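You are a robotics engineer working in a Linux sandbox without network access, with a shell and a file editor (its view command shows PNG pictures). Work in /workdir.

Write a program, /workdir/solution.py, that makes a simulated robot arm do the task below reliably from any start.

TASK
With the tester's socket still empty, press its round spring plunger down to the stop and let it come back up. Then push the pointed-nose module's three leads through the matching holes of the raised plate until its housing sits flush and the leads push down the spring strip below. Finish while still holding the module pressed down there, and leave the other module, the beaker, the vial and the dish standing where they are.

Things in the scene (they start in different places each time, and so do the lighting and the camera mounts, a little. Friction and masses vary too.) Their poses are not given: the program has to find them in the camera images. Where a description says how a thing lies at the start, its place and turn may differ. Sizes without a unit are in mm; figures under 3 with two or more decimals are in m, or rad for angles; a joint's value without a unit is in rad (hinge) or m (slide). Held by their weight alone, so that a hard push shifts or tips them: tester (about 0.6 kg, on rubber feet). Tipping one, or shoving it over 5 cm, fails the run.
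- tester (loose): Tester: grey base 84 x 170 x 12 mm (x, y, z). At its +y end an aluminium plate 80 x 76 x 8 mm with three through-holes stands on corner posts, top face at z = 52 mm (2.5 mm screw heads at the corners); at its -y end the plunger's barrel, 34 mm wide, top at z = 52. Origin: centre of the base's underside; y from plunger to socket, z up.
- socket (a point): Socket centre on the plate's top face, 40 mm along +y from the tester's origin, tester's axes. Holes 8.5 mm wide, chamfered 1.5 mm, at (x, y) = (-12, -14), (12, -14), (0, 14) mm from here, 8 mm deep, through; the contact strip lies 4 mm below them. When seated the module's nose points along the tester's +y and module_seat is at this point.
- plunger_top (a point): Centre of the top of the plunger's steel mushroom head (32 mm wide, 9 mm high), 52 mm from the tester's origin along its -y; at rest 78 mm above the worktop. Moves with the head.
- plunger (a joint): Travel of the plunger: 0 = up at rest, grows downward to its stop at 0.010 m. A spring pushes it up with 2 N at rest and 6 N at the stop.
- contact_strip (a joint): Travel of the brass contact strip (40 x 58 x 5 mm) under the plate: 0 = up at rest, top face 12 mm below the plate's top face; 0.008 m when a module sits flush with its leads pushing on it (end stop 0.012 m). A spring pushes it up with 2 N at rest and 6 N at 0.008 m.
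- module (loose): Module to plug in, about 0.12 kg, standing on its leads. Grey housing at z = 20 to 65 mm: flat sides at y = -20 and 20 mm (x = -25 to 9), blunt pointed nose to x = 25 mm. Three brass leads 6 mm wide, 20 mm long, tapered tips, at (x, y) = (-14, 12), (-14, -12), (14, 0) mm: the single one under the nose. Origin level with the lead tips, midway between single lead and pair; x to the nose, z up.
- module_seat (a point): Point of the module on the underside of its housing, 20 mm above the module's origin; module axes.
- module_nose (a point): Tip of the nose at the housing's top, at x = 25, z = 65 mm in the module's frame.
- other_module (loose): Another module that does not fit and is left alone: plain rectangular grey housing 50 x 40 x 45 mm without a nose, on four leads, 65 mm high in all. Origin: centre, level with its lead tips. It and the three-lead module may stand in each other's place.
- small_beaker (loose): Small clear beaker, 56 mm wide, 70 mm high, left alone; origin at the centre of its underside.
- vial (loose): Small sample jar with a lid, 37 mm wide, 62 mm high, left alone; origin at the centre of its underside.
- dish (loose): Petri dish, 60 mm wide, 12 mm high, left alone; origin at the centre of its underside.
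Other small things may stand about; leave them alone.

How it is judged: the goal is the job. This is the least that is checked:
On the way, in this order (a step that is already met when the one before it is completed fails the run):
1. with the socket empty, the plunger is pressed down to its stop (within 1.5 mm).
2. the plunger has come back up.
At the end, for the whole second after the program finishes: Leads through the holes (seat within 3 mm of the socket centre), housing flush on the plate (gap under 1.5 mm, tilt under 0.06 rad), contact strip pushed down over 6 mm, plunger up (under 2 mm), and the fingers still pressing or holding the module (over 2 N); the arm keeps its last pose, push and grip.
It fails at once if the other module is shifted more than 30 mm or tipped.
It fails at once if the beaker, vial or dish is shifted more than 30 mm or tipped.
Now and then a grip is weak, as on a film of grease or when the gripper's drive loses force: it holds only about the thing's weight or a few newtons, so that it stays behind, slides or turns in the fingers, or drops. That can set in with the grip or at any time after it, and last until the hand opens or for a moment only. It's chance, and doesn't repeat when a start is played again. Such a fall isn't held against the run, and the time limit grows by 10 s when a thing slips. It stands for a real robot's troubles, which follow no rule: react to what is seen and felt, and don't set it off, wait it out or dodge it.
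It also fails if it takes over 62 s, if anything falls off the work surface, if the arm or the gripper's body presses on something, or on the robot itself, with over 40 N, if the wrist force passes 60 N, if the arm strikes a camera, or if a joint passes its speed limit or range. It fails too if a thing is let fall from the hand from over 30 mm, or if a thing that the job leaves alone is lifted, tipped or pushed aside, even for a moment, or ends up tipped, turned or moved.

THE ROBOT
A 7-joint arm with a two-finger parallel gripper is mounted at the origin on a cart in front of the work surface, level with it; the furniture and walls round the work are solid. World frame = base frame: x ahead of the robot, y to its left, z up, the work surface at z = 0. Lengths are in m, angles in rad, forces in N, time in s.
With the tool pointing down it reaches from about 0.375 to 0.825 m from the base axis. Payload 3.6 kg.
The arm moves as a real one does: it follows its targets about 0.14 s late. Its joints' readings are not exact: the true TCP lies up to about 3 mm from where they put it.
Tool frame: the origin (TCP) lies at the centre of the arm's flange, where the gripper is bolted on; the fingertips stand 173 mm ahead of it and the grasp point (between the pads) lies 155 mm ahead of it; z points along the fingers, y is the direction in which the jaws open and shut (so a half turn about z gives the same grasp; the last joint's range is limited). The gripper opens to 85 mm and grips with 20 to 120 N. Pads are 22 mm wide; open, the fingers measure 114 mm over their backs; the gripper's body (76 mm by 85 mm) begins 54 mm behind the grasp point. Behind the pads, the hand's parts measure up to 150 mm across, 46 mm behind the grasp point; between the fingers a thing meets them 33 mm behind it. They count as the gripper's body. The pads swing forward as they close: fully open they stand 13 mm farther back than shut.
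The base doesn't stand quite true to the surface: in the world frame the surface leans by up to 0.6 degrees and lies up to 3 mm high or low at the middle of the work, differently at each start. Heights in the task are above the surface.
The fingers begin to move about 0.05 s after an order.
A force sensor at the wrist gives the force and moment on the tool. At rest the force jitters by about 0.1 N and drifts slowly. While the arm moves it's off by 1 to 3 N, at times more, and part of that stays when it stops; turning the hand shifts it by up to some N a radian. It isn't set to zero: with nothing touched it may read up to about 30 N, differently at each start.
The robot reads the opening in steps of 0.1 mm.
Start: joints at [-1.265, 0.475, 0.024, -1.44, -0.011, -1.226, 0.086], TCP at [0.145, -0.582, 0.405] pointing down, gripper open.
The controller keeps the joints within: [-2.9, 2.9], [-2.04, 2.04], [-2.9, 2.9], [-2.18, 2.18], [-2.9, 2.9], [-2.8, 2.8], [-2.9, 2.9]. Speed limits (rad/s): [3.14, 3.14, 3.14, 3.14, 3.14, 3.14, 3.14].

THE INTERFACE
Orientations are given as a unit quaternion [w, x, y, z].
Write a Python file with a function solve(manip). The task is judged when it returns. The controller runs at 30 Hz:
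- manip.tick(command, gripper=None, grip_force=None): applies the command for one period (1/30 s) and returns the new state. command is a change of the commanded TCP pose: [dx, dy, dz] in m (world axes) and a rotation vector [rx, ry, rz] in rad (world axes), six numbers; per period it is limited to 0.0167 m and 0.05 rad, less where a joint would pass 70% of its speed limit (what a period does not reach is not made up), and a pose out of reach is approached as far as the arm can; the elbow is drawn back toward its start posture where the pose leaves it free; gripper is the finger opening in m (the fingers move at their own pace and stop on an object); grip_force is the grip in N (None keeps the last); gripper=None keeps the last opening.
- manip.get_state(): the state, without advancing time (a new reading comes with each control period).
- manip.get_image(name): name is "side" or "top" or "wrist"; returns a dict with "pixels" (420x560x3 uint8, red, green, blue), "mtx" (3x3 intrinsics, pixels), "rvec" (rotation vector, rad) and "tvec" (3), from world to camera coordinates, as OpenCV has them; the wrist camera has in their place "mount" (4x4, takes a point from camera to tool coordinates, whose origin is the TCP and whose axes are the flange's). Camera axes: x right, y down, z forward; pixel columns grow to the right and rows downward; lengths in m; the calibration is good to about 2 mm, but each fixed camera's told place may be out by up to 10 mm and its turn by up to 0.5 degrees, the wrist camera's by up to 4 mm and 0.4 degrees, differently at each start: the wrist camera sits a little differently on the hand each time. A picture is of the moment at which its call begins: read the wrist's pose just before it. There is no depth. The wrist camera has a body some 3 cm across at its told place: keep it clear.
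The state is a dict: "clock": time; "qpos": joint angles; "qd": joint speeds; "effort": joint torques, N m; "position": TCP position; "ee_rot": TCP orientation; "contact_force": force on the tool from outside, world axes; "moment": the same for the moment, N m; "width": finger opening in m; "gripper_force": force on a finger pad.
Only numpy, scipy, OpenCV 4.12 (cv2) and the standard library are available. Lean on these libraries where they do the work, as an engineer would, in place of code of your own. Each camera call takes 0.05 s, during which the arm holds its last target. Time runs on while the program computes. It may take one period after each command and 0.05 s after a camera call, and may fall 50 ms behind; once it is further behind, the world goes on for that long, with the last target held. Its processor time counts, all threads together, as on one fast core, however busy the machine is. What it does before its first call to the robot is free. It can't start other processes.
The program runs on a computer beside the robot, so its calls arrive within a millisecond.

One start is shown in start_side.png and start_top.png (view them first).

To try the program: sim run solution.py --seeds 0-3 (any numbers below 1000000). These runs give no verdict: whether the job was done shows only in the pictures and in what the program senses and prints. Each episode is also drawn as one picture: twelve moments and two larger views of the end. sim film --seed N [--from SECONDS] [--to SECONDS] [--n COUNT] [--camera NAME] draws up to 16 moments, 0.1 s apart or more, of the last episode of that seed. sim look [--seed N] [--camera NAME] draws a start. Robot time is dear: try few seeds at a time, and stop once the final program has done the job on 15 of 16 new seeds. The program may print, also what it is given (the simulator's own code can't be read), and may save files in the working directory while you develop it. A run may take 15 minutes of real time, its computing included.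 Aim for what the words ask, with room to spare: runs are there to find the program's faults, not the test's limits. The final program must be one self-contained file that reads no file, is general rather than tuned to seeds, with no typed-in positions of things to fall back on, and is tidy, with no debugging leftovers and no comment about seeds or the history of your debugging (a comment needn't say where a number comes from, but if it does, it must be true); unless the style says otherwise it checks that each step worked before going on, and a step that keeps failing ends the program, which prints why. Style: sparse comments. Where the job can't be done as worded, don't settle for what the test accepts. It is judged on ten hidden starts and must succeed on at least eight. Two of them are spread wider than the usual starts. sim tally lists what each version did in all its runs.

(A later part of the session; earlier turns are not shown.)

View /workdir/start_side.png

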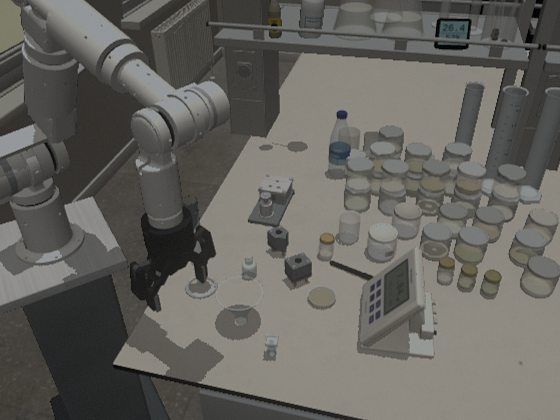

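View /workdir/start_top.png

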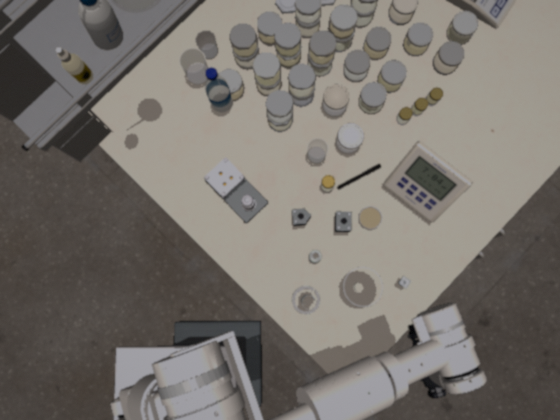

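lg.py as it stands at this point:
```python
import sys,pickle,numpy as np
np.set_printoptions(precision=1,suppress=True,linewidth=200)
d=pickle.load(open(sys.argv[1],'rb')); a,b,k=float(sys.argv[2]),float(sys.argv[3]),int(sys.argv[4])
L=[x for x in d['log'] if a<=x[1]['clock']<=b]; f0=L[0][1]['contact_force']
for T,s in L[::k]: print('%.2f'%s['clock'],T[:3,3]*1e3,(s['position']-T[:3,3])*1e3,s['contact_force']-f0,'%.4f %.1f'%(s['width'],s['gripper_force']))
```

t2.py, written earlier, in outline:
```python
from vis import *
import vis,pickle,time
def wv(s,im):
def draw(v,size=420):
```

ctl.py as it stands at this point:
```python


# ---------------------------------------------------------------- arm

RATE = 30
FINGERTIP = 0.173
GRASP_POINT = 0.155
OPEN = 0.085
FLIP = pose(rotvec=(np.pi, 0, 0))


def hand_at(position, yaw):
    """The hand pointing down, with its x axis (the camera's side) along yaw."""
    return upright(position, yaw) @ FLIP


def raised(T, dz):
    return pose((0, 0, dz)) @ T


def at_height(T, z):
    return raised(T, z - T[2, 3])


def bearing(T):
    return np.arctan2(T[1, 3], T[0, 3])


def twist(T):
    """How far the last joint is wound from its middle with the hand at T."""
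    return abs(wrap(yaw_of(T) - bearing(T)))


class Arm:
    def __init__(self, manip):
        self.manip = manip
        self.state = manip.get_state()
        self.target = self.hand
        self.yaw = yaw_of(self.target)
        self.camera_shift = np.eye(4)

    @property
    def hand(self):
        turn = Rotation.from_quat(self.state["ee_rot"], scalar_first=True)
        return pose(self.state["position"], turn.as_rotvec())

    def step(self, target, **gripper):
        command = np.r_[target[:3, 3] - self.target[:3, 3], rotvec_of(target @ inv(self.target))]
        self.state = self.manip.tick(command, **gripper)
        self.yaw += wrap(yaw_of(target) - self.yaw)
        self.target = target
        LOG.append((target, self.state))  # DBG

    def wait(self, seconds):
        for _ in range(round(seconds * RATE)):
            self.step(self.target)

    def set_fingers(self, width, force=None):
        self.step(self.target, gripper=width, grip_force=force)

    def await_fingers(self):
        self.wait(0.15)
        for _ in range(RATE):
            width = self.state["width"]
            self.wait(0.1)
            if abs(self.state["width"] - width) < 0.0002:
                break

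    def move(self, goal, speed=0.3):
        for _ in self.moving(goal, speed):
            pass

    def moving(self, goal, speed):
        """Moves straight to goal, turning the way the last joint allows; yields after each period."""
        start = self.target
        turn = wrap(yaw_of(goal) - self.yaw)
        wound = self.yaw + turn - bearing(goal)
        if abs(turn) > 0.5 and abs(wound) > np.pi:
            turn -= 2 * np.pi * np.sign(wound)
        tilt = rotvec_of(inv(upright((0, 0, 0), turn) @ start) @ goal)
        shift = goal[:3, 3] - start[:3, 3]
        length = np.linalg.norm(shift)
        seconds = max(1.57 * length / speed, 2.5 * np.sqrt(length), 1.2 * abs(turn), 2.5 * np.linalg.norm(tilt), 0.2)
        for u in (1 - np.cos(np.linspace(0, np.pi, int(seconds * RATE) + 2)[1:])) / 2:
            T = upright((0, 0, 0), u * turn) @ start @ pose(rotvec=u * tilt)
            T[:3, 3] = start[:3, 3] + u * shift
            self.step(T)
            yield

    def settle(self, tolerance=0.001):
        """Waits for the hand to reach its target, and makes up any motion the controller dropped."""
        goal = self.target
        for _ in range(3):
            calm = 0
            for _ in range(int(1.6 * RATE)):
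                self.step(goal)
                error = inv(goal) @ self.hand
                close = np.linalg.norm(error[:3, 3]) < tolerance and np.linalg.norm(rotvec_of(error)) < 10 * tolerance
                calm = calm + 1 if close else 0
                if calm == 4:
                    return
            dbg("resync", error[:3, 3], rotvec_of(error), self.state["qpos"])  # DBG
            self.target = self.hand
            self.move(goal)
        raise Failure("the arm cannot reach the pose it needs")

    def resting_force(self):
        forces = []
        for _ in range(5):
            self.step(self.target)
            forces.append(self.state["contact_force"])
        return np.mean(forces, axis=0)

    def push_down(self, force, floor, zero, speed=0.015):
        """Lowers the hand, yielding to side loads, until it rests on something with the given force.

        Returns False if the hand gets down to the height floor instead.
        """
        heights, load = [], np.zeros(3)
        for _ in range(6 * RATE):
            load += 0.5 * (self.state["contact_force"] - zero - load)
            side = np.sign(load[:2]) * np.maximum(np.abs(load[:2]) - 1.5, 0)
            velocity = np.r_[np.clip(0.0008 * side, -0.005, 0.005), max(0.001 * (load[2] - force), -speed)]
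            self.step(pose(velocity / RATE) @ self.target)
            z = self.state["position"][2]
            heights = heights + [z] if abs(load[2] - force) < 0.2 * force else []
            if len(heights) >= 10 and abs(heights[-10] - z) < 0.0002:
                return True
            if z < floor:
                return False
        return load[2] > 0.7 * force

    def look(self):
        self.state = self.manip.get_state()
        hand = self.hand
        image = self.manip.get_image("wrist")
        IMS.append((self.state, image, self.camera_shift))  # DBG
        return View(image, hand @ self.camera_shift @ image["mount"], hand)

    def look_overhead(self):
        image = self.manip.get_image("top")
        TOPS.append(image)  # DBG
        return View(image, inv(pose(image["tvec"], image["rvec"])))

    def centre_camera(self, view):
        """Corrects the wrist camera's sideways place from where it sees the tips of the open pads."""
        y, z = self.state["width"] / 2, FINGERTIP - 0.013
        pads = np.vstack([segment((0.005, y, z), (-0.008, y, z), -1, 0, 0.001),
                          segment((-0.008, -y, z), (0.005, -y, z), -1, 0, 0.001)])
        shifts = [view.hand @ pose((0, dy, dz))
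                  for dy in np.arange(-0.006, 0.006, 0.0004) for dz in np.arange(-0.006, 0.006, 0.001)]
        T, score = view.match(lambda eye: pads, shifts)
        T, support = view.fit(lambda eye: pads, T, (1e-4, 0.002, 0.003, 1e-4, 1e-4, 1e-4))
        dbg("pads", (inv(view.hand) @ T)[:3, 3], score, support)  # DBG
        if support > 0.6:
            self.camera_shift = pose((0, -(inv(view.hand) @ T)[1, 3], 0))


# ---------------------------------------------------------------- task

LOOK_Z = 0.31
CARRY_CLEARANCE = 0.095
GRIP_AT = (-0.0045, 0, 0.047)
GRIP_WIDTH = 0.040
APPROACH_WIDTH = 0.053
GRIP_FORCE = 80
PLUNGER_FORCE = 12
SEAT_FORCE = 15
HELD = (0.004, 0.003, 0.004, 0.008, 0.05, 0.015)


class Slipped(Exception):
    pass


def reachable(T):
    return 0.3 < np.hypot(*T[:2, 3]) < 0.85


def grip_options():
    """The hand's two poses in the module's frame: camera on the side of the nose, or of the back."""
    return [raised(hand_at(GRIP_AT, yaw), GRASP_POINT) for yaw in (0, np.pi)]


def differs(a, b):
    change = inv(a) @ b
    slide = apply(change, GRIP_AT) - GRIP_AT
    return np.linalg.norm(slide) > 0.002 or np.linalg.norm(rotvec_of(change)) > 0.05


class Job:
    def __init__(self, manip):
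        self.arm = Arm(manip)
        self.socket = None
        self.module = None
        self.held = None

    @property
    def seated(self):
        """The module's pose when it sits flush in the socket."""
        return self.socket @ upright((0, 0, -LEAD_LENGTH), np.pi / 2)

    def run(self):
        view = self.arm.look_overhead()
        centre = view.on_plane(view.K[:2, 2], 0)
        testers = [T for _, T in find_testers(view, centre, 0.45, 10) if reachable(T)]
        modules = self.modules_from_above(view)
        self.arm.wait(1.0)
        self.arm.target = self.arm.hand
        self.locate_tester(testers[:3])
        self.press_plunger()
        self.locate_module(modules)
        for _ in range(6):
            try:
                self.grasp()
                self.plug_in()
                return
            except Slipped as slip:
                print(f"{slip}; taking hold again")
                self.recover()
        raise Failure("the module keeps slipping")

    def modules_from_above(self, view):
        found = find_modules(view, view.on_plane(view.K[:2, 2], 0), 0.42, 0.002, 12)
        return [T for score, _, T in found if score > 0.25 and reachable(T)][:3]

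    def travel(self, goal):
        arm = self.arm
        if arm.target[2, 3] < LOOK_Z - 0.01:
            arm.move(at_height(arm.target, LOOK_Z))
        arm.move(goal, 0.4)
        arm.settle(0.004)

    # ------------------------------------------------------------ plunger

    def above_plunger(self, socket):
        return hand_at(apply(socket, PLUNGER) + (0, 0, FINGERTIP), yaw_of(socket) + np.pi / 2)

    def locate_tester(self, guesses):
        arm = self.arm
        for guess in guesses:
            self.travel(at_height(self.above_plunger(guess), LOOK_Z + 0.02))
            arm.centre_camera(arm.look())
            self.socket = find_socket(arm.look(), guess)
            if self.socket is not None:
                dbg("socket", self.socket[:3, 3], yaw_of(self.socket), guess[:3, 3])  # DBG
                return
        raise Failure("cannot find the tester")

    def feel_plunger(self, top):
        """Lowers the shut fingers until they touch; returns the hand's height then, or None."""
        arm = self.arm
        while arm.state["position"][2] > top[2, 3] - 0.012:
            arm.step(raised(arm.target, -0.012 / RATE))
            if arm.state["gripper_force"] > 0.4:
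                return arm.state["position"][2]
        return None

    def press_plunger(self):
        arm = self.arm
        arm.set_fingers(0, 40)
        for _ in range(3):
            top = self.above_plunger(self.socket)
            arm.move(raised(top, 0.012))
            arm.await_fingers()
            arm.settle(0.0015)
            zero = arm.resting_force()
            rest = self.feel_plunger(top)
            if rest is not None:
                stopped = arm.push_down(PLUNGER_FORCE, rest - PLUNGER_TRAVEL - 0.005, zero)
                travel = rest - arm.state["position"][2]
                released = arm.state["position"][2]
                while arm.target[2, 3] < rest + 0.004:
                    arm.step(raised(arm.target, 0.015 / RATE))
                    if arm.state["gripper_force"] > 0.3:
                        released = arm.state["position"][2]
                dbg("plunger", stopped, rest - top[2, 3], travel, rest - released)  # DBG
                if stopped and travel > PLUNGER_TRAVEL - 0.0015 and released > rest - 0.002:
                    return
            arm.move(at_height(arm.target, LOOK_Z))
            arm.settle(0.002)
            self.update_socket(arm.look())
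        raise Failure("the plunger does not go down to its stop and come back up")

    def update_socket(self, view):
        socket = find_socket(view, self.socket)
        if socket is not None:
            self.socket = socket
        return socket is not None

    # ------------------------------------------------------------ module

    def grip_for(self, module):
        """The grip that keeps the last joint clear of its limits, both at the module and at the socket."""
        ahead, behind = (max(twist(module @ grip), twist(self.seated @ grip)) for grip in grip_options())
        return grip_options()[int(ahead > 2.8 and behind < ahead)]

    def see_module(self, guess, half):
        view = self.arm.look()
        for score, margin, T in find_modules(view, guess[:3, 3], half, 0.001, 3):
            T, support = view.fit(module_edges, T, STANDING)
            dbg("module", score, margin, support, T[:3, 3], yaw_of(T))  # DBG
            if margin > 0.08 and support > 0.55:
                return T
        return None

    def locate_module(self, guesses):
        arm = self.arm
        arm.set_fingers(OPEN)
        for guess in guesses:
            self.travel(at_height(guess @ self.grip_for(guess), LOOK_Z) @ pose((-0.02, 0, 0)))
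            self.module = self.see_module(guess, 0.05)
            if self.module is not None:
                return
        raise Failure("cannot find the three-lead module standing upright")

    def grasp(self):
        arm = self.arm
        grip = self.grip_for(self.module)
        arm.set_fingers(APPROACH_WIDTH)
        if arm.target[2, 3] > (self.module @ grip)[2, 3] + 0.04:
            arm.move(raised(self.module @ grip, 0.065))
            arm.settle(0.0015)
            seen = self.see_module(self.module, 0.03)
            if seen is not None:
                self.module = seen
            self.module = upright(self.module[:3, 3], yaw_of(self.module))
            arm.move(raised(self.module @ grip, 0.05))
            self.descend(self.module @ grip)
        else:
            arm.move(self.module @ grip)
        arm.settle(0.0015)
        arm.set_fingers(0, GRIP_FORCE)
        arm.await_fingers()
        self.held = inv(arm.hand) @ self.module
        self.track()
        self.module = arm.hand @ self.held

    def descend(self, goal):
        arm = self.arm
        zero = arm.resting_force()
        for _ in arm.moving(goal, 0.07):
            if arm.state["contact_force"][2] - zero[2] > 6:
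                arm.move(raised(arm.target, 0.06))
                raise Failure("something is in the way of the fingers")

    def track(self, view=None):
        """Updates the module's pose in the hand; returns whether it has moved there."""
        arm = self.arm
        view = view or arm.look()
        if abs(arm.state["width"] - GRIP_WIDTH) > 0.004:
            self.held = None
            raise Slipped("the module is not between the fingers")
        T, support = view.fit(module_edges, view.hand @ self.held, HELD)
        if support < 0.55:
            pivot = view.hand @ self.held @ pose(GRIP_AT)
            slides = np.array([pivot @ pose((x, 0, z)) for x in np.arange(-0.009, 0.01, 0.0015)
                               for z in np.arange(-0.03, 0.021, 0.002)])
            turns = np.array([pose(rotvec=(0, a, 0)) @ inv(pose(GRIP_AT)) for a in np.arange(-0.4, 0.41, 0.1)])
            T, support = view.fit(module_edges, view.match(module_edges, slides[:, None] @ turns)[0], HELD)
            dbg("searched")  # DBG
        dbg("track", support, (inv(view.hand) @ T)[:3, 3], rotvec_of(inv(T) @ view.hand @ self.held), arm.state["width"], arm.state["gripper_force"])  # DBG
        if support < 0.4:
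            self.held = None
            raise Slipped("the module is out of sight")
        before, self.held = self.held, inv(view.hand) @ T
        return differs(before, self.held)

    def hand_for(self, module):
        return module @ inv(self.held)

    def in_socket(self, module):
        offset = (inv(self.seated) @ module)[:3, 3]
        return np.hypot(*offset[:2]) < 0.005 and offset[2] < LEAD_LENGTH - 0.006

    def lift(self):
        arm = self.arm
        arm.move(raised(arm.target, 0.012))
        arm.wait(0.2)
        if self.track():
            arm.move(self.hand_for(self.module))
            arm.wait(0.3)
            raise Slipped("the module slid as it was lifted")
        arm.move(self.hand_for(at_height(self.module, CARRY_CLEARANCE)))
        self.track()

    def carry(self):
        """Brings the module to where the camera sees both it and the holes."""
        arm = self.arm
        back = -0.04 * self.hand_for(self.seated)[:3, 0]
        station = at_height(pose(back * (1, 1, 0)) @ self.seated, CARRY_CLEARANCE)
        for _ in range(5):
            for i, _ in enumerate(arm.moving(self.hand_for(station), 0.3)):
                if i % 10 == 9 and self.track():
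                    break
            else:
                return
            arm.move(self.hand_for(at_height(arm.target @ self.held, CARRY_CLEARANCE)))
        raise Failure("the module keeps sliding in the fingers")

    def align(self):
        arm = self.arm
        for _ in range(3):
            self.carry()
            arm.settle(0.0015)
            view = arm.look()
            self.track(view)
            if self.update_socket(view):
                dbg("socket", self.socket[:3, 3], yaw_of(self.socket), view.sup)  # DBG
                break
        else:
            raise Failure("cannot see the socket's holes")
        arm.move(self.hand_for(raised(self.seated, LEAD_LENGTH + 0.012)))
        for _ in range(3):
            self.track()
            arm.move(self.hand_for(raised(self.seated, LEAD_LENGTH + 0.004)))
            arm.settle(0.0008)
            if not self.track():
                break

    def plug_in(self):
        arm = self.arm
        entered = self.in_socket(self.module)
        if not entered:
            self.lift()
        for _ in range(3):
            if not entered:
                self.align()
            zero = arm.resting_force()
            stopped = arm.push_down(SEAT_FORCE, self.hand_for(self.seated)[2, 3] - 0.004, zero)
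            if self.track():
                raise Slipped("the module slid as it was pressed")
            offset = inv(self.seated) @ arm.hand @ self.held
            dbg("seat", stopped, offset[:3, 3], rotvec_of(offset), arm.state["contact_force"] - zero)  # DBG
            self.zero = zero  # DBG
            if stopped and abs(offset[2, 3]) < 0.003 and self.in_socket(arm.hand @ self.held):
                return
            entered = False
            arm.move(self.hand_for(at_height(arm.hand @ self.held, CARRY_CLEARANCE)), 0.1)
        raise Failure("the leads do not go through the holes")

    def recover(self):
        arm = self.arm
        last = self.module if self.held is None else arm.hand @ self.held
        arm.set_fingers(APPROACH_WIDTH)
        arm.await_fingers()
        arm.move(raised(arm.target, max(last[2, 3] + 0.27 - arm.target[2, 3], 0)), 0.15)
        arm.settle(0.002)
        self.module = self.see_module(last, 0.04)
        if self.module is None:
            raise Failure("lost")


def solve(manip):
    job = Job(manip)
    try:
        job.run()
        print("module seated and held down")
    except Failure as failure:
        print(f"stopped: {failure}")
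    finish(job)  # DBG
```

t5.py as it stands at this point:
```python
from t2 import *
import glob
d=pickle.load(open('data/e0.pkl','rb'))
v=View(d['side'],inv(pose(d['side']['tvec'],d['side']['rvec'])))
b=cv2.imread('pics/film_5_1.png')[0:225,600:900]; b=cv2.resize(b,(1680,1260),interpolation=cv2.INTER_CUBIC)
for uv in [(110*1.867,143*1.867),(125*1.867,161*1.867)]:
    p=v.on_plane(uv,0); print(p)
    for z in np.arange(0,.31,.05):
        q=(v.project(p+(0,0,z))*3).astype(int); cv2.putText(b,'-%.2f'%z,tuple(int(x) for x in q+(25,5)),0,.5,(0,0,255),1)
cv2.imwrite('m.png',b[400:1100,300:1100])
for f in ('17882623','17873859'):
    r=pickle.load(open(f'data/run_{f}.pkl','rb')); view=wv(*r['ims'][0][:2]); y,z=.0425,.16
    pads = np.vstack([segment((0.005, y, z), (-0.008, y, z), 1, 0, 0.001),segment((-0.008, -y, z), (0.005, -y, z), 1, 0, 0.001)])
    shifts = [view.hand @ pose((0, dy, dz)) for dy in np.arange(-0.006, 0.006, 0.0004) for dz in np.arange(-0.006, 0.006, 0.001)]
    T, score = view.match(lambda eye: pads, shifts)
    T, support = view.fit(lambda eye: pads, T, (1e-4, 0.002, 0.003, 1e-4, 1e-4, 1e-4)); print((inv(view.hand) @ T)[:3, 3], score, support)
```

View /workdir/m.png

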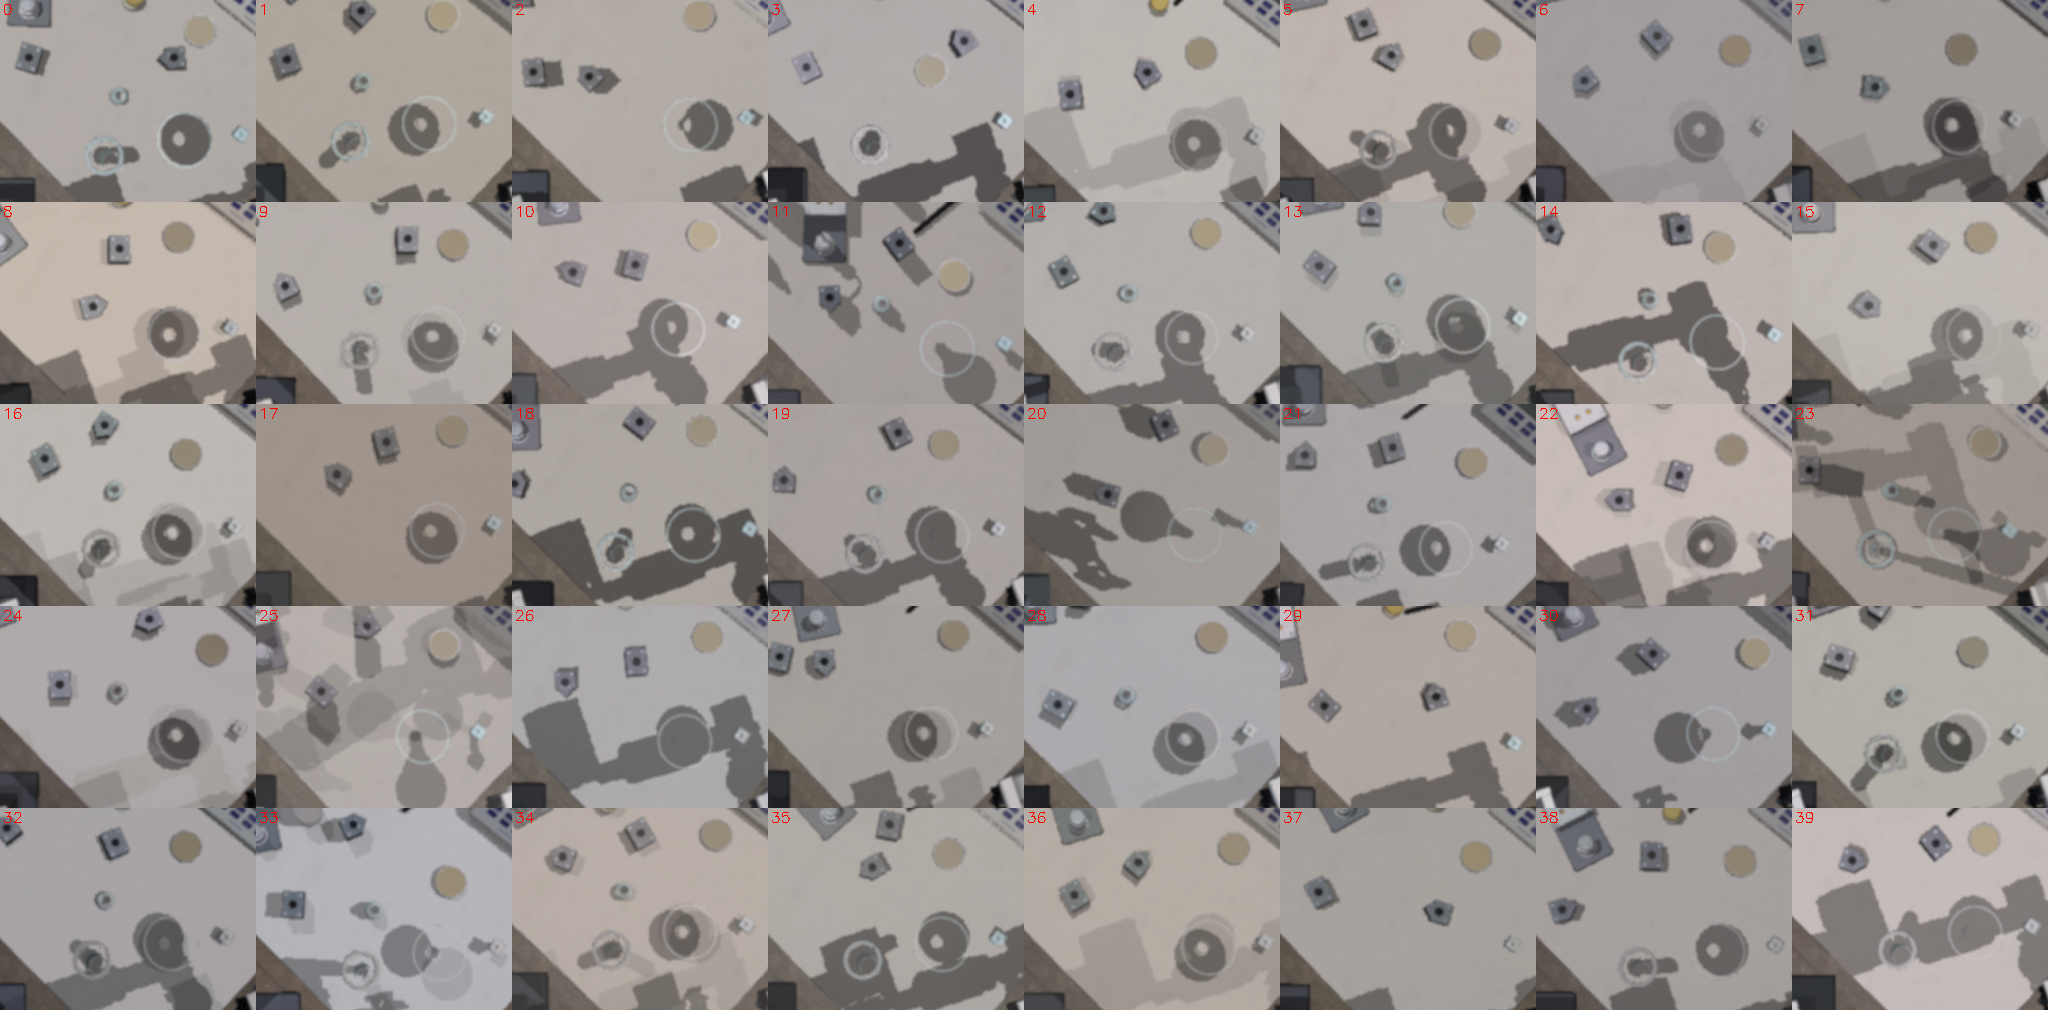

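```bash
cd /workdir; python3 - <<'E'
s=open('ctl.py').read()
def R(a,b):
    global s
    assert a in s,a
    s=s.replace(a,b)
R("z), -1, 0, 0.001)","z), 1, 0, 0.001)")
R("OPEN = 0.085\n","OPEN = 0.085\nSTART = (0.145, -0.582, 0.405)\n")
R("""        self.target = self.hand
        self.yaw = yaw_of(self.target)
""","""        self.yaw = yaw_of(self.hand)
        self.target = hand_at(START, self.yaw)
""")
R("""        self.arm.wait(1.0)
        self.arm.target = self.arm.hand
""","")
R("""            self.travel(at_height(self.above_plunger(guess), LOOK_Z + 0.02))
""","""            station = self.above_plunger(guess)
            if arm.target[2, 3] < START[2]:
                arm.move(at_height(arm.target, TRANSIT_Z))
            arm.move(at_height(station, TRANSIT_Z), 0.4)
            self.travel(at_height(station, LOOK_Z + 0.02))
""")
R("LOOK_Z = 0.31\n","TRANSIT_Z = 0.47\nLOOK_Z = 0.31\n")
R('''def push_down(self, force, floor, zero, speed=0.015):''','''def push_down(self, force, expected, zero):''')
R("Returns False if the hand gets down to the height floor instead.","Slows down near the expected height; returns False if it sinks well below that instead.")
R("""            velocity = np""","""            speed = np.clip(2.5 * (self.target[2, 3] - expected), 0.004, 0.015)
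            velocity = np""")
R("if z < floor:","if z < expected - 0.005:")
R("rest - PLUNGER_TRAVEL - 0.005, zero","rest - PLUNGER_TRAVEL, zero")
R("self.hand_for(self.seated)[2, 3] - 0.004, zero","self.hand_for(self.seated)[2, 3], zero")
R("SEAT_FORCE = 15","SEAT_FORCE = 14")
R('''        dbg("track", support''','''        if differs(self.held, inv(view.hand) @ T) or support < .68 or not hasattr(self, "said"): self.said = dbg("track", support''')
open('ctl.py','w').write(s)
E
cat vis.py ctl.py dbg.py > dev.py; for s in 16 19 27 20 23 3; do sim run dev.py --seeds $s; done
```

```text
seed 16: ran (27.7 s, 0.32 s of it while the program computed)
  peaks (forces smoothed over 0.04 s; joint_speed as a share of its limit): {'wrist_N': 23.35, 'joint_speed': 0.47}
  printed:
    4.1 pads [-0.     -0.0007 -0.0016] 0.8821 1.0000
    4.1 socket [ 0.706  -0.113   0.0539] -1.3170 [ 0.7037 -0.1193  0.052 ]
    9.6 plunger True -0.0005 0.0100 0.0002
    11.6 module 0.7109 0.3473 0.9865 [ 0.4988 -0.3497  0.0026] 2.5338
    12.4 module 0.6984 0.3704 0.8514 [ 0.4988 -0.3498  0.0021] 2.5372
    14.5 track 0.8311 [-0.006   0.      0.2022] [-0.0012  0.0145  0.0021] 0.0391 80.1616
    19.5 socket [ 0.7109 -0.1119  0.0542] -1.3154 0.7861
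    25.2 seat True [ 0.0004 -0.0005 -0.0014] [-0.0025 -0.0001  0.0011] [-0.4103  0.355  13.6454]
    module seated and held down
    26.4 hold [[-0.1, 0.2, 13.8], [-0.4, 0.0, 13.7], [-0.1, 0.2, 14.0], [-0.3, 0.3, 13.7]]
    data/run_18021067.pkl
seed 16 drawn, picture: /workdir/pics/film_6_16.png
1 run
seed 19: ran (29.84 s, 0.31 s of it while the program computed)
  peaks (forces smoothed over 0.04 s; joint_speed as a share of its limit): {'wrist_N': 22.69, 'joint_speed': 0.43}
  printed:
    4.1 pads [ 0.     -0.002   0.0006] 0.8727 1.0000
    4.1 socket [ 0.6833 -0.1063  0.0534] -1.5534 [ 0.6919 -0.0923  0.052 ]
    9.4 plunger True -0.0002 0.0101 0.0003
    12.9 module 0.7672 0.3967 0.9865 [ 0.4147 -0.1945 -0.0024] -0.0518
    16.0 module 0.8208 0.4441 1.0000 [ 0.413  -0.1944 -0.0026] -0.0541
    18.1 track 0.8446 [0.0033 0.0001 0.2024] [0.0005 0.0052 0.0049] 0.0391 80.0967
    21.4 socket [ 0.6834 -0.1065  0.053 ] -1.5508 0.9105
    27.4 seat True [-0.     -0.0003 -0.0022] [-0.0004 -0.0044 -0.0049] [-2.0838  0.8895 16.4441]
    module seated and held down
    28.5 hold [[-2.8, 0.8, 18.1], [-3.6, 1.1, 20.0], [-4.1, 1.2, 21.7], [-4.7, 1.2, 22.9]]
    data/run_18076868.pkl
seed 19 drawn, picture: /workdir/pics/film_7_19.png
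1 run
seed 27: ran (30.34 s, 0.31 s of it while the program computed)
  peaks (forces smoothed over 0.04 s; joint_speed as a share of its limit): {'wrist_N': 15.84, 'joint_speed': 0.37}
  printed:
    3.5 pads [0.     0.0023 0.0018] 0.9008 1.0000
    3.5 socket [ 0.6058 -0.2472  0.0527] -1.3345 [ 0.6122 -0.2496  0.052 ]
    8.7 plunger True 0.0016 0.0102 0.0001
    13.3 module 0.7209 0.3909 0.8919 [ 0.4282 -0.2855 -0.0036] -3.0310
    14.3 module 0.7687 0.2857 0.8784 [ 0.428  -0.2854 -0.0023] -3.0408
    16.3 track 0.8378 [0.0036 0.0004 0.201 ] [ 0.0087 -0.0168  0.0018] 0.0393 80.2068
    22.4 socket [ 0.6058 -0.2473  0.0528] -1.3348 0.8342
    27.9 seat True [ 0.0002 -0.0006 -0.0014] [-0.0011  0.0034 -0.0072] [-2.0787  0.5984 14.9304]
    module seated and held down
    29.0 hold [[-1.9, 0.6, 14.3], [-2.6, 0.8, 14.4], [-2.9, 0.8, 14.9], [-2.8, 0.9, 15.3]]
    data/run_18133775.pkl
seed 27 drawn, picture: /workdir/pics/film_8_27.png
1 run
seed 20: ran (38.01 s, 0.36 s of it while the program computed)
  peaks (forces smoothed over 0.04 s; joint_speed as a share of its limit): {'wrist_N': 15.71, 'joint_speed': 0.52}
  printed:
    3.9 pads [ 0.      0.0001 -0.0009] 0.8179 1.0000
    3.9 socket [ 0.5817 -0.0799  0.052 ] -1.1752 [ 0.581  -0.0852  0.052 ]
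    9.2 plunger True -0.0003 0.0102 0.0002
    11.4 module 0.7055 0.3606 0.9730 [ 0.3777 -0.3271 -0.0007] 1.2901
    12.5 module 0.6757 0.3360 0.9054 [ 0.3778 -0.3273 -0.0008] 1.2913
    14.6 track 0.7297 [0.0034 0.0003 0.2019] [ 0.0062 -0.0236  0.0009] 0.0391 80.0243
    15.1 searched
    15.1 track 0.9324 [0.0037 0.0001 0.2123] [-0.0038  0.0017 -0.0008] 0.0400 4.0376
    the module slid as it was lifted; taking hold again
    17.0 module 0.6313 0.3023 0.8311 [ 0.3793 -0.3279 -0.0009] 1.2873
    17.6 module 0.6557 0.3210 0.8851 [ 0.3793 -0.3279 -0.0007] 1.2847
    23.3 socket [ 0.5822 -0.0805  0.0527] -1.1754 0.8936
    29.2 searched
    29.2 track 0.7500 [0.003  0.0002 0.1949] [ 0.0025 -0.0199 -0.0014] 0.0397 27.3549
    the module slid as it was pressed; taking hold again
    30.6 module 0.5975 0.3249 0.8311 [ 0.5823 -0.0803  0.0387] 0.3863
    31.2 module 0.6560 0.3747 0.8041 [ 0.5823 -0.0801  0.039 ] 0.3899
    35.5 seat True [-0.0003 -0.0005 -0.002 ] [-0.0075  0.0114 -0.0033] [-0.323   0.5584 15.1109]
    module seated and held down
    36.7 hold [[-0.4, 0.2, 15.0], [-0.3, 0.5, 14.8], [-0.4, 0.5, 15.1], [-0.7, 0.4, 15.1]]
    data/run_18213735.pkl
seed 20 drawn, picture: /workdir/pics/film_9_20.png
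1 run
seed 23: ran (33.14 s, 0.31 s of it while the program computed)
  peaks (forces smoothed over 0.04 s; joint_speed as a share of its limit): {'wrist_N': 18.4, 'joint_speed': 0.42}
  printed:
    3.8 pads [ 0.      0.0004 -0.0028] 0.8930 0.9615
    3.8 socket [ 0.6009 -0.1349  0.0562] -1.5069 [ 0.605  -0.1414  0.052 ]
    9.2 plunger True -0.0023 0.0102 0.0002
    13.7 module 0.7160 0.3524 1.0000 [ 0.5788 -0.3011  0.004 ] 0.8206
    18.7 module 0.6904 0.4326 0.9054 [ 0.5762 -0.3023  0.0038] 0.8158
    21.2 track 0.8176 [0.0037 0.0003 0.2024] [ 0.0071 -0.0169 -0.0006] 0.0390 80.1491
    24.2 socket [ 0.6011 -0.1353  0.0568] -1.5064 0.8783
    26.7 resync [0.0004 0.0002 0.0006] [ 0.     -0.0004  0.0017] [-0.1456  0.6374 -0.0141 -1.5668  0.0263 -0.9281 -0.2284]
    30.7 seat True [ 0.0003 -0.0002 -0.0019] [-0.0018  0.003  -0.0004] [-2.2218  0.9443 16.0401]
    module seated and held down
    31.8 hold [[-2.1, 0.8, 17.2], [-2.3, 1.1, 17.6], [-2.9, 1.2, 18.4], [-2.9, 1.1, 18.9]]
    data/run_18269596.pkl
seed 23 drawn, picture: /workdir/pics/film_10_23.png
1 run
seed 3: ran (27.72 s, 0.38 s of it while the program computed)
  peaks (forces smoothed over 0.04 s; joint_speed as a share of its limit): {'wrist_N': 17.18, 'joint_speed': 0.24}
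  printed:
    3.8 pads [-0.      0.     -0.0011] 0.9048 1.0000
    3.8 socket [ 0.6008 -0.102   0.0517] -1.1293 [ 0.6015 -0.1089  0.052 ]
    9.3 plunger True -0.0019 0.0100 -0.0003
    11.7 module 0.6547 0.4157 0.9527 [ 0.464  -0.5245 -0.0047] 0.5698
    13.0 module 0.7857 0.4180 1.0000 [ 0.464  -0.525  -0.0054] 0.5697
    15.1 track 0.7703 [0.004  0.0001 0.2019] [ 0.0016 -0.0104  0.0042] 0.0391 80.4212
    19.2 socket [ 0.6012 -0.1025  0.0515] -1.1291 0.7713
    25.3 seat True [ 0.0003 -0.0003 -0.0013] [-0.001   0.0009 -0.0036] [ 0.6331  0.6933 15.4501]
    module seated and held down
    26.4 hold [[0.3, 1.1, 15.4], [0.6, 1.3, 15.4], [0.5, 0.8, 15.2], [0.7, 1.0, 15.1]]
    data/run_18322468.pkl
seed 3 drawn, picture: /workdir/pics/film_11_3.png
1 run
```

```bash
cd /workdir; python3 lg.py data/run_18213735.pkl 14.0 15.8 2; python3 lg.py data/run_18213735.pkl 25 29.5 3; echo;  python3 lg.py data/run_18076868.pkl 25.5 29 3
```

```bash
cd /workdir; cat > t6.py <<'E'
from t2 import *
import glob
ims=[]
for f in sorted(glob.glob('data/run_*.pkl')):
    r=pickle.load(open(f,'rb')); I=r['ims']
    k=[i for i,x in enumerate(I) if x[0]['gripper_force']>50]
    for i in (k[0],k[-1]):
        v=wv(*I[i][:2])
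        best=None
        for yaw in (0,np.pi):
            G=inv(pose((0,0,.155))@upright((-.0045,0,.047),yaw)@pose(rotvec=(np.pi,0,0)))
            T,_=v.match(module_edges,around(v.hand@G,.001,5,[0])); T,q=v.fit(module_edges,T,(0.004, 0.003, 0.004, 0.008, 0.05, 0.015))
            if best is None or q>best[0]: best=(q,draw(v,400))
        ims.append(best[1])
tile(ims,4)
E
python3 t6.py
```

View /workdir/m.png

```text
14.03 [ 376.5 -331.6  202.9] [ 0.4 -0.1  4.7] [0. 0. 0.] 0.0531 0.0
14.09 [ 376.5 -331.6  201.6] [ 0.4 -0.1  3.3] [-0.1  0.1  0. ] 0.0531 0.0
14.16 [ 376.5 -331.6  201.2] [ 0.4 -0.1  1.7] [-0.4 -0.1  0.4] 0.0531 0.0
14.22 [ 376.5 -331.6  201.2] [ 0.4 -0.1  0.5] [-0.2 -0.2  0.4] 0.0531 0.0
14.29 [ 376.5 -331.6  201.2] [ 0.4 -0.1  0. ] [-0.3  0.2  0.4] 0.0531 0.0
14.36 [ 376.5 -331.6  201.2] [ 0.3 -0.1 -0.2] [0.2 0.1 0.5] 0.0516 0.0
14.43 [ 376.5 -331.6  201.2] [ 0.3 -0.  -0.3] [0.1 0.  0.5] 0.0423 0.0
14.49 [ 376.5 -331.6  201.2] [ 0.2 -0.  -0.2] [0.4 0.2 6.1] 0.0391 79.9
14.56 [ 376.5 -331.6  201.2] [ 0.2  0.  -0.2] [ 0.7 -0.5  4.9] 0.0391 80.0
14.68 [ 376.5 -331.6  202.6] [ 0.   0.1 -1.7] [ 0.2 -0.2  5.8] 0.0391 80.7
14.74 [ 376.5 -331.6  206.2] [-0.1  0.2 -5.3] [ 0.7 -0.7  1.1] 0.0398 14.0
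14.81 [ 376.5 -331.6  210.2] [-0.6  0.7 -9.3] [-0.2 -0.4 -0.7] 0.0400 6.1
14.88 [ 376.5 -331.6  212.9] [-0.8  0.8 -9.8] [-0.7 -0.3 -0.4] 0.0400 5.4
14.94 [ 376.5 -331.6  213.2] [-0.5  0.5 -6.6] [-0.3 -0.2 -0. ] 0.0400 4.8
15.01 [ 376.5 -331.6  213.2] [-0.2  0.3 -3.9] [ 0.  -0.4 -0.1] 0.0400 4.3
15.07 [ 376.5 -331.6  213.2] [-0.   0.2 -2.4] [ 0.2 -0.1  0.4] 0.0400 4.1
15.24 [ 376.5 -331.6  213.1] [ 0.2  0.  -1. ] [-0.  -0.4  0.1] 0.0400 5.6
15.31 [ 376.4 -331.5  212.5] [ 0.4 -0.1 -0.2] [ 0.1 -0.2 -0. ] 0.0400 5.6
15.38 [ 376.2 -331.3  211.8] [ 0.5 -0.2  0.6] [ 0.1 -0.2  0.2] 0.0400 5.6
15.44 [ 376.1 -331.3  211.4] [ 0.6 -0.2  1. ] [-0.  -0.1 -0.1] 0.0400 5.6
15.51 [ 376.1 -331.3  211.4] [ 0.7 -0.3  1. ] [-0.4  0.3  0.1] 0.0400 5.6
15.57 [ 376.1 -331.3  211.4] [ 0.9 -0.5  1.1] [-0.1  0.1  0.1] 0.0400 5.6
15.64 [ 376.1 -331.3  211.4] [ 1.  -0.5  1.1] [ 0.  -0.1 -0.1] 0.0400 5.6
15.71 [ 376.1 -331.3  211.4] [ 1.1 -0.6  1.1] [-0.3 -0.2 -0.1] 0.0400 5.6
15.78 [ 376.1 -331.3  211.4] [ 1.1 -0.6  1.2] [-0.  -0.1  0. ] 0.0400 5.6
25.02 [575.3 -83.6 258.7] [ 0.4 -0.1 -2. ] [0. 0. 0.] 0.0397 27.3
25.12 [575.3 -83.6 258.7] [ 0.4 -0.1 -1.4] [0.  0.1 0. ] 0.0397 27.3
25.23 [575.3 -83.6 258.7] [ 0.4 -0.1 -0.9] [ 0.5  0.3 -0.1] 0.0397 27.3
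25.32 [575.3 -83.6 258.7] [ 0.4 -0.1 -0.6] [ 0.7  0.3 -0.3] 0.0397 27.3
25.43 [575.3 -83.6 258.7] [ 0.4 -0.1 -0.5] [ 0.3  0.1 -0.2] 0.0397 27.3
25.57 [575.3 -83.6 258.7] [ 0.4 -0.1 -0.4] [ 0.4  0.1 -0. ] 0.0397 27.3
25.68 [575.3 -83.6 258.3] [ 0.4 -0.1  0.1] [ 0.4  0.1 -0. ] 0.0397 27.3
25.77 [575.3 -83.6 256.9] [ 0.4 -0.1  1.2] [ 0.6  0.3 -0.1] 0.0397 27.3
25.88 [575.3 -83.6 255.5] [ 0.4 -0.1  2.2] [ 0.3  0.1 -0.2] 0.0397 27.3
25.98 [575.3 -83.6 254.1] [ 0.4 -0.1  3. ] [0.5 0.3 0.1] 0.0397 27.3
26.07 [575.3 -83.6 252.7] [ 0.4 -0.1  3.9] [0.2 0.  0.2] 0.0397 27.4
26.18 [575.3 -83.6 251.3] [ 0.4 -0.1  3.6] [0.3 0.  0.1] 0.0397 27.4
26.27 [575.3 -83.6 250. ] [ 0.4 -0.1  2.9] [0.1 0.1 0.5] 0.0397 27.4
26.38 [575.3 -83.6 248.6] [ 0.4 -0.1  2.2] [ 0.6 -0.2  0.1] 0.0397 27.4
26.48 [575.3 -83.6 247.2] [ 0.4 -0.1  1.9] [0.5 0.3 0. ] 0.0397 27.4
26.57 [575.3 -83.6 245.8] [ 0.4 -0.1  1.7] [0.4 0.1 0. ] 0.0397 27.4
26.68 [575.3 -83.6 244.4] [ 0.4 -0.1  1.6] [0.6 0.1 0.5] 0.0397 27.4
26.77 [575.3 -83.6 243.1] [ 0.4 -0.1  1.5] [ 0.8 -0.   0.3] 0.0397 27.4
26.88 [575.3 -83.6 241.7] [ 0.4 -0.1  1.5] [0.6 0.2 0.4] 0.0397 27.4
26.98 [575.3 -83.6 240.4] [ 0.4 -0.1  1.5] [0.4 0.  0.2] 0.0397 27.4
27.07 [575.3 -83.6 239.1] [ 0.5 -0.1  1.5] [0.4 0.6 2.2] 0.0397 27.5
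27.18 [575.3 -83.6 238.1] [ 0.5 -0.1  1.4] [0.4 0.5 2.6] 0.0397 27.6
27.27 [575.3 -83.6 237.3] [ 0.6 -0.1  1.1] [0.2 0.4 3.1] 0.0397 27.3
27.38 [575.3 -83.6 236.7] [ 0.6 -0.1  0.8] [0.4 0.5 3.4] 0.0397 27.3
27.48 [575.3 -83.6 236.3] [ 0.6 -0.1  0.6] [0.4 0.7 3.7] 0.0397 27.3
27.57 [575.3 -83.6 235.9] [ 0.5 -0.1  0.4] [0.5 0.8 3.9] 0.0397 27.3
27.68 [575.3 -83.6 235.5] [ 0.5 -0.1  0.4] [0.6 0.8 3.8] 0.0397 27.6
27.77 [575.3 -83.6 235.1] [ 0.5 -0.2  0.3] [0.8 0.4 3.9] 0.0397 27.4
27.88 [575.3 -83.6 234.7] [ 0.5 -0.2  0.3] [0.4 0.6 3.8] 0.0397 27.4
27.98 [575.3 -83.6 234.3] [ 0.5 -0.2  0.2] [0.7 0.5 3.8] 0.0397 27.4
28.07 [575.3 -83.6 233.9] [ 0.4 -0.2  0.2] [0.5 0.2 4. ] 0.0397 27.3
28.18 [575.3 -83.6 233.5] [ 0.4 -0.2  0.2] [0.7 0.  4.1] 0.0397 27.3
28.27 [575.3 -83.6 233.1] [ 0.4 -0.2  0.2] [ 0.9 -0.2  3.8] 0.0397 27.4
28.38 [575.3 -83.6 232.7] [ 0.4 -0.2  0.2] [0.9 0.3 4.1] 0.0397 27.4
28.48 [575.3 -83.6 232.3] [ 0.4 -0.2  0.2] [0.9 0.2 3.8] 0.0397 27.4
28.57 [575.3 -83.6 231.9] [ 0.4 -0.2  0.2] [0.7 0.1 4.2] 0.0397 27.4
28.68 [575.3 -83.6 231.5] [ 0.4 -0.2  0.2] [0.7 0.2 3.9] 0.0397 27.4
28.77 [575.3 -83.6 231.1] [ 0.5 -0.2  0.2] [0.3 0.  3.8] 0.0397 27.4
28.88 [575.3 -83.6 230.7] [ 0.5 -0.2  0.2] [ 0.6 -0.1  4. ] 0.0397 27.4
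28.98 [575.3 -83.6 230.3] [ 0.5 -0.1  0.2] [ 0.6 -0.2  4.2] 0.0397 27.4
29.07 [575.3 -83.6 229.9] [ 0.5 -0.1  0.2] [0.2 0.1 3.9] 0.0397 27.4
29.18 [575.3 -83.6 229.5] [ 0.5 -0.1  0.2] [ 0.5 -0.1  3.8] 0.0397 27.4
29.32 [575.3 -83.6 229.5] [ 0.4 -0.  -0.5] [0.6 0.6 1.5] 0.0456 0.0
29.43 [575.3 -83.6 229.5] [ 0.1  0.1 -0.7] [0.3 0.5 1.6] 0.0529 0.0

25.51 [ 678.9 -107.   238.5] [ 0.4 -0.2  1.4] [0. 0. 0.] 0.0391 80.3
25.61 [ 678.7 -107.   237.7] [ 0.5 -0.2  1.1] [ 0.3 -0.5  0.8] 0.0391 80.3
25.71 [ 678.6 -107.   237.1] [ 0.6 -0.2  0.9] [ 0.2 -0.3  1. ] 0.0391 80.4
25.81 [ 678.4 -107.   236.7] [ 0.7 -0.2  0.6] [ 0.6 -0.6  1.5] 0.0391 80.4
25.91 [ 678.3 -107.   236.3] [ 0.7 -0.2  0.5] [ 1.  -0.5  1.4] 0.0391 80.4
26.01 [ 678.2 -107.   235.9] [ 0.7 -0.2  0.4] [ 1.8 -0.4  1.5] 0.0391 80.4
26.11 [ 678.1 -107.   235.5] [ 0.7 -0.2  0.4] [ 2.4 -0.7  1.3] 0.0391 80.4
26.21 [ 678.1 -107.   235.1] [ 0.7 -0.2  0.4] [ 2.9 -0.9  1.2] 0.0391 80.4
26.31 [ 678.1 -107.   234.7] [ 0.7 -0.2  0.4] [ 3.1 -0.9  1.6] 0.0391 80.4
26.41 [ 678.1 -107.   234.3] [ 0.7 -0.2  0.4] [ 3.6 -1.2  1.4] 0.0391 80.4
26.51 [ 678.1 -107.   233.9] [ 0.7 -0.2  0.4] [ 3.8 -1.2  1.5] 0.0391 80.5
26.61 [ 678.1 -107.   233.5] [ 0.6 -0.1  0.4] [ 3.6 -1.1  1.8] 0.0391 80.5
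26.71 [ 678.1 -107.   233.1] [ 0.6 -0.1  0.4] [ 4. -1.  2.] 0.0391 80.5
26.81 [ 678.1 -107.   232.7] [ 0.6 -0.1  0.5] [ 3.9 -0.9  3.9] 0.0391 80.6
26.91 [ 678.1 -107.   232.3] [ 0.7 -0.1  0.9] [ 4.  -0.4  5.5] 0.0391 80.8
27.01 [ 678.1 -107.   231.9] [ 0.7 -0.1  1.3] [ 3.4 -0.6  7.8] 0.0391 81.1
27.11 [ 678.1 -107.   231.6] [ 0.7 -0.1  1.5] [ 2.6 -0.3  9.5] 0.0391 81.4
27.21 [ 678.1 -107.   231.6] [ 0.7 -0.1  1.5] [ 2.2 -0.  10.9] 0.0391 81.5
27.31 [ 678.1 -107.   231.7] [ 0.7 -0.1  1.4] [ 2.2  0.1 12.2] 0.0391 81.7
27.46 [ 678.1 -107.   231.8] [ 0.7 -0.1  1.2] [ 1.5  0.3 12.7] 0.0391 81.8
27.56 [ 678.1 -107.   231.8] [ 0.8 -0.1  1.2] [ 1.5  0.3 13.4] 0.0391 81.8
27.66 [ 678.1 -107.   231.8] [ 0.8 -0.1  1.2] [ 1.1  0.3 14.2] 0.0391 81.9
27.76 [ 678.1 -107.   231.8] [ 0.8 -0.1  1.2] [ 0.8  0.3 14.9] 0.0391 82.0
27.86 [ 678.1 -107.   231.8] [ 0.8 -0.1  1.2] [ 0.6  0.4 15.5] 0.0391 82.1
27.96 [ 678.1 -107.   231.8] [ 0.8 -0.1  1.2] [ 0.3  0.6 16. ] 0.0391 82.1
28.06 [ 678.1 -107.   231.8] [ 0.8 -0.1  1.2] [-0.   0.5 16.6] 0.0391 82.2
28.16 [ 678.1 -107.   231.8] [ 0.8 -0.1  1.2] [ 0.1  0.5 17.2] 0.0391 82.3
28.26 [ 678.1 -107.   231.8] [ 0.8 -0.1  1.2] [-0.3  0.6 17.5] 0.0391 82.4
28.36 [ 678.1 -107.   231.8] [ 0.8 -0.1  1.1] [-0.6  0.9 18.3] 0.0391 82.4
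28.46 [ 678.1 -107.   231.8] [ 0.8 -0.1  1.1] [-0.8  1.  19. ] 0.0391 82.5
```

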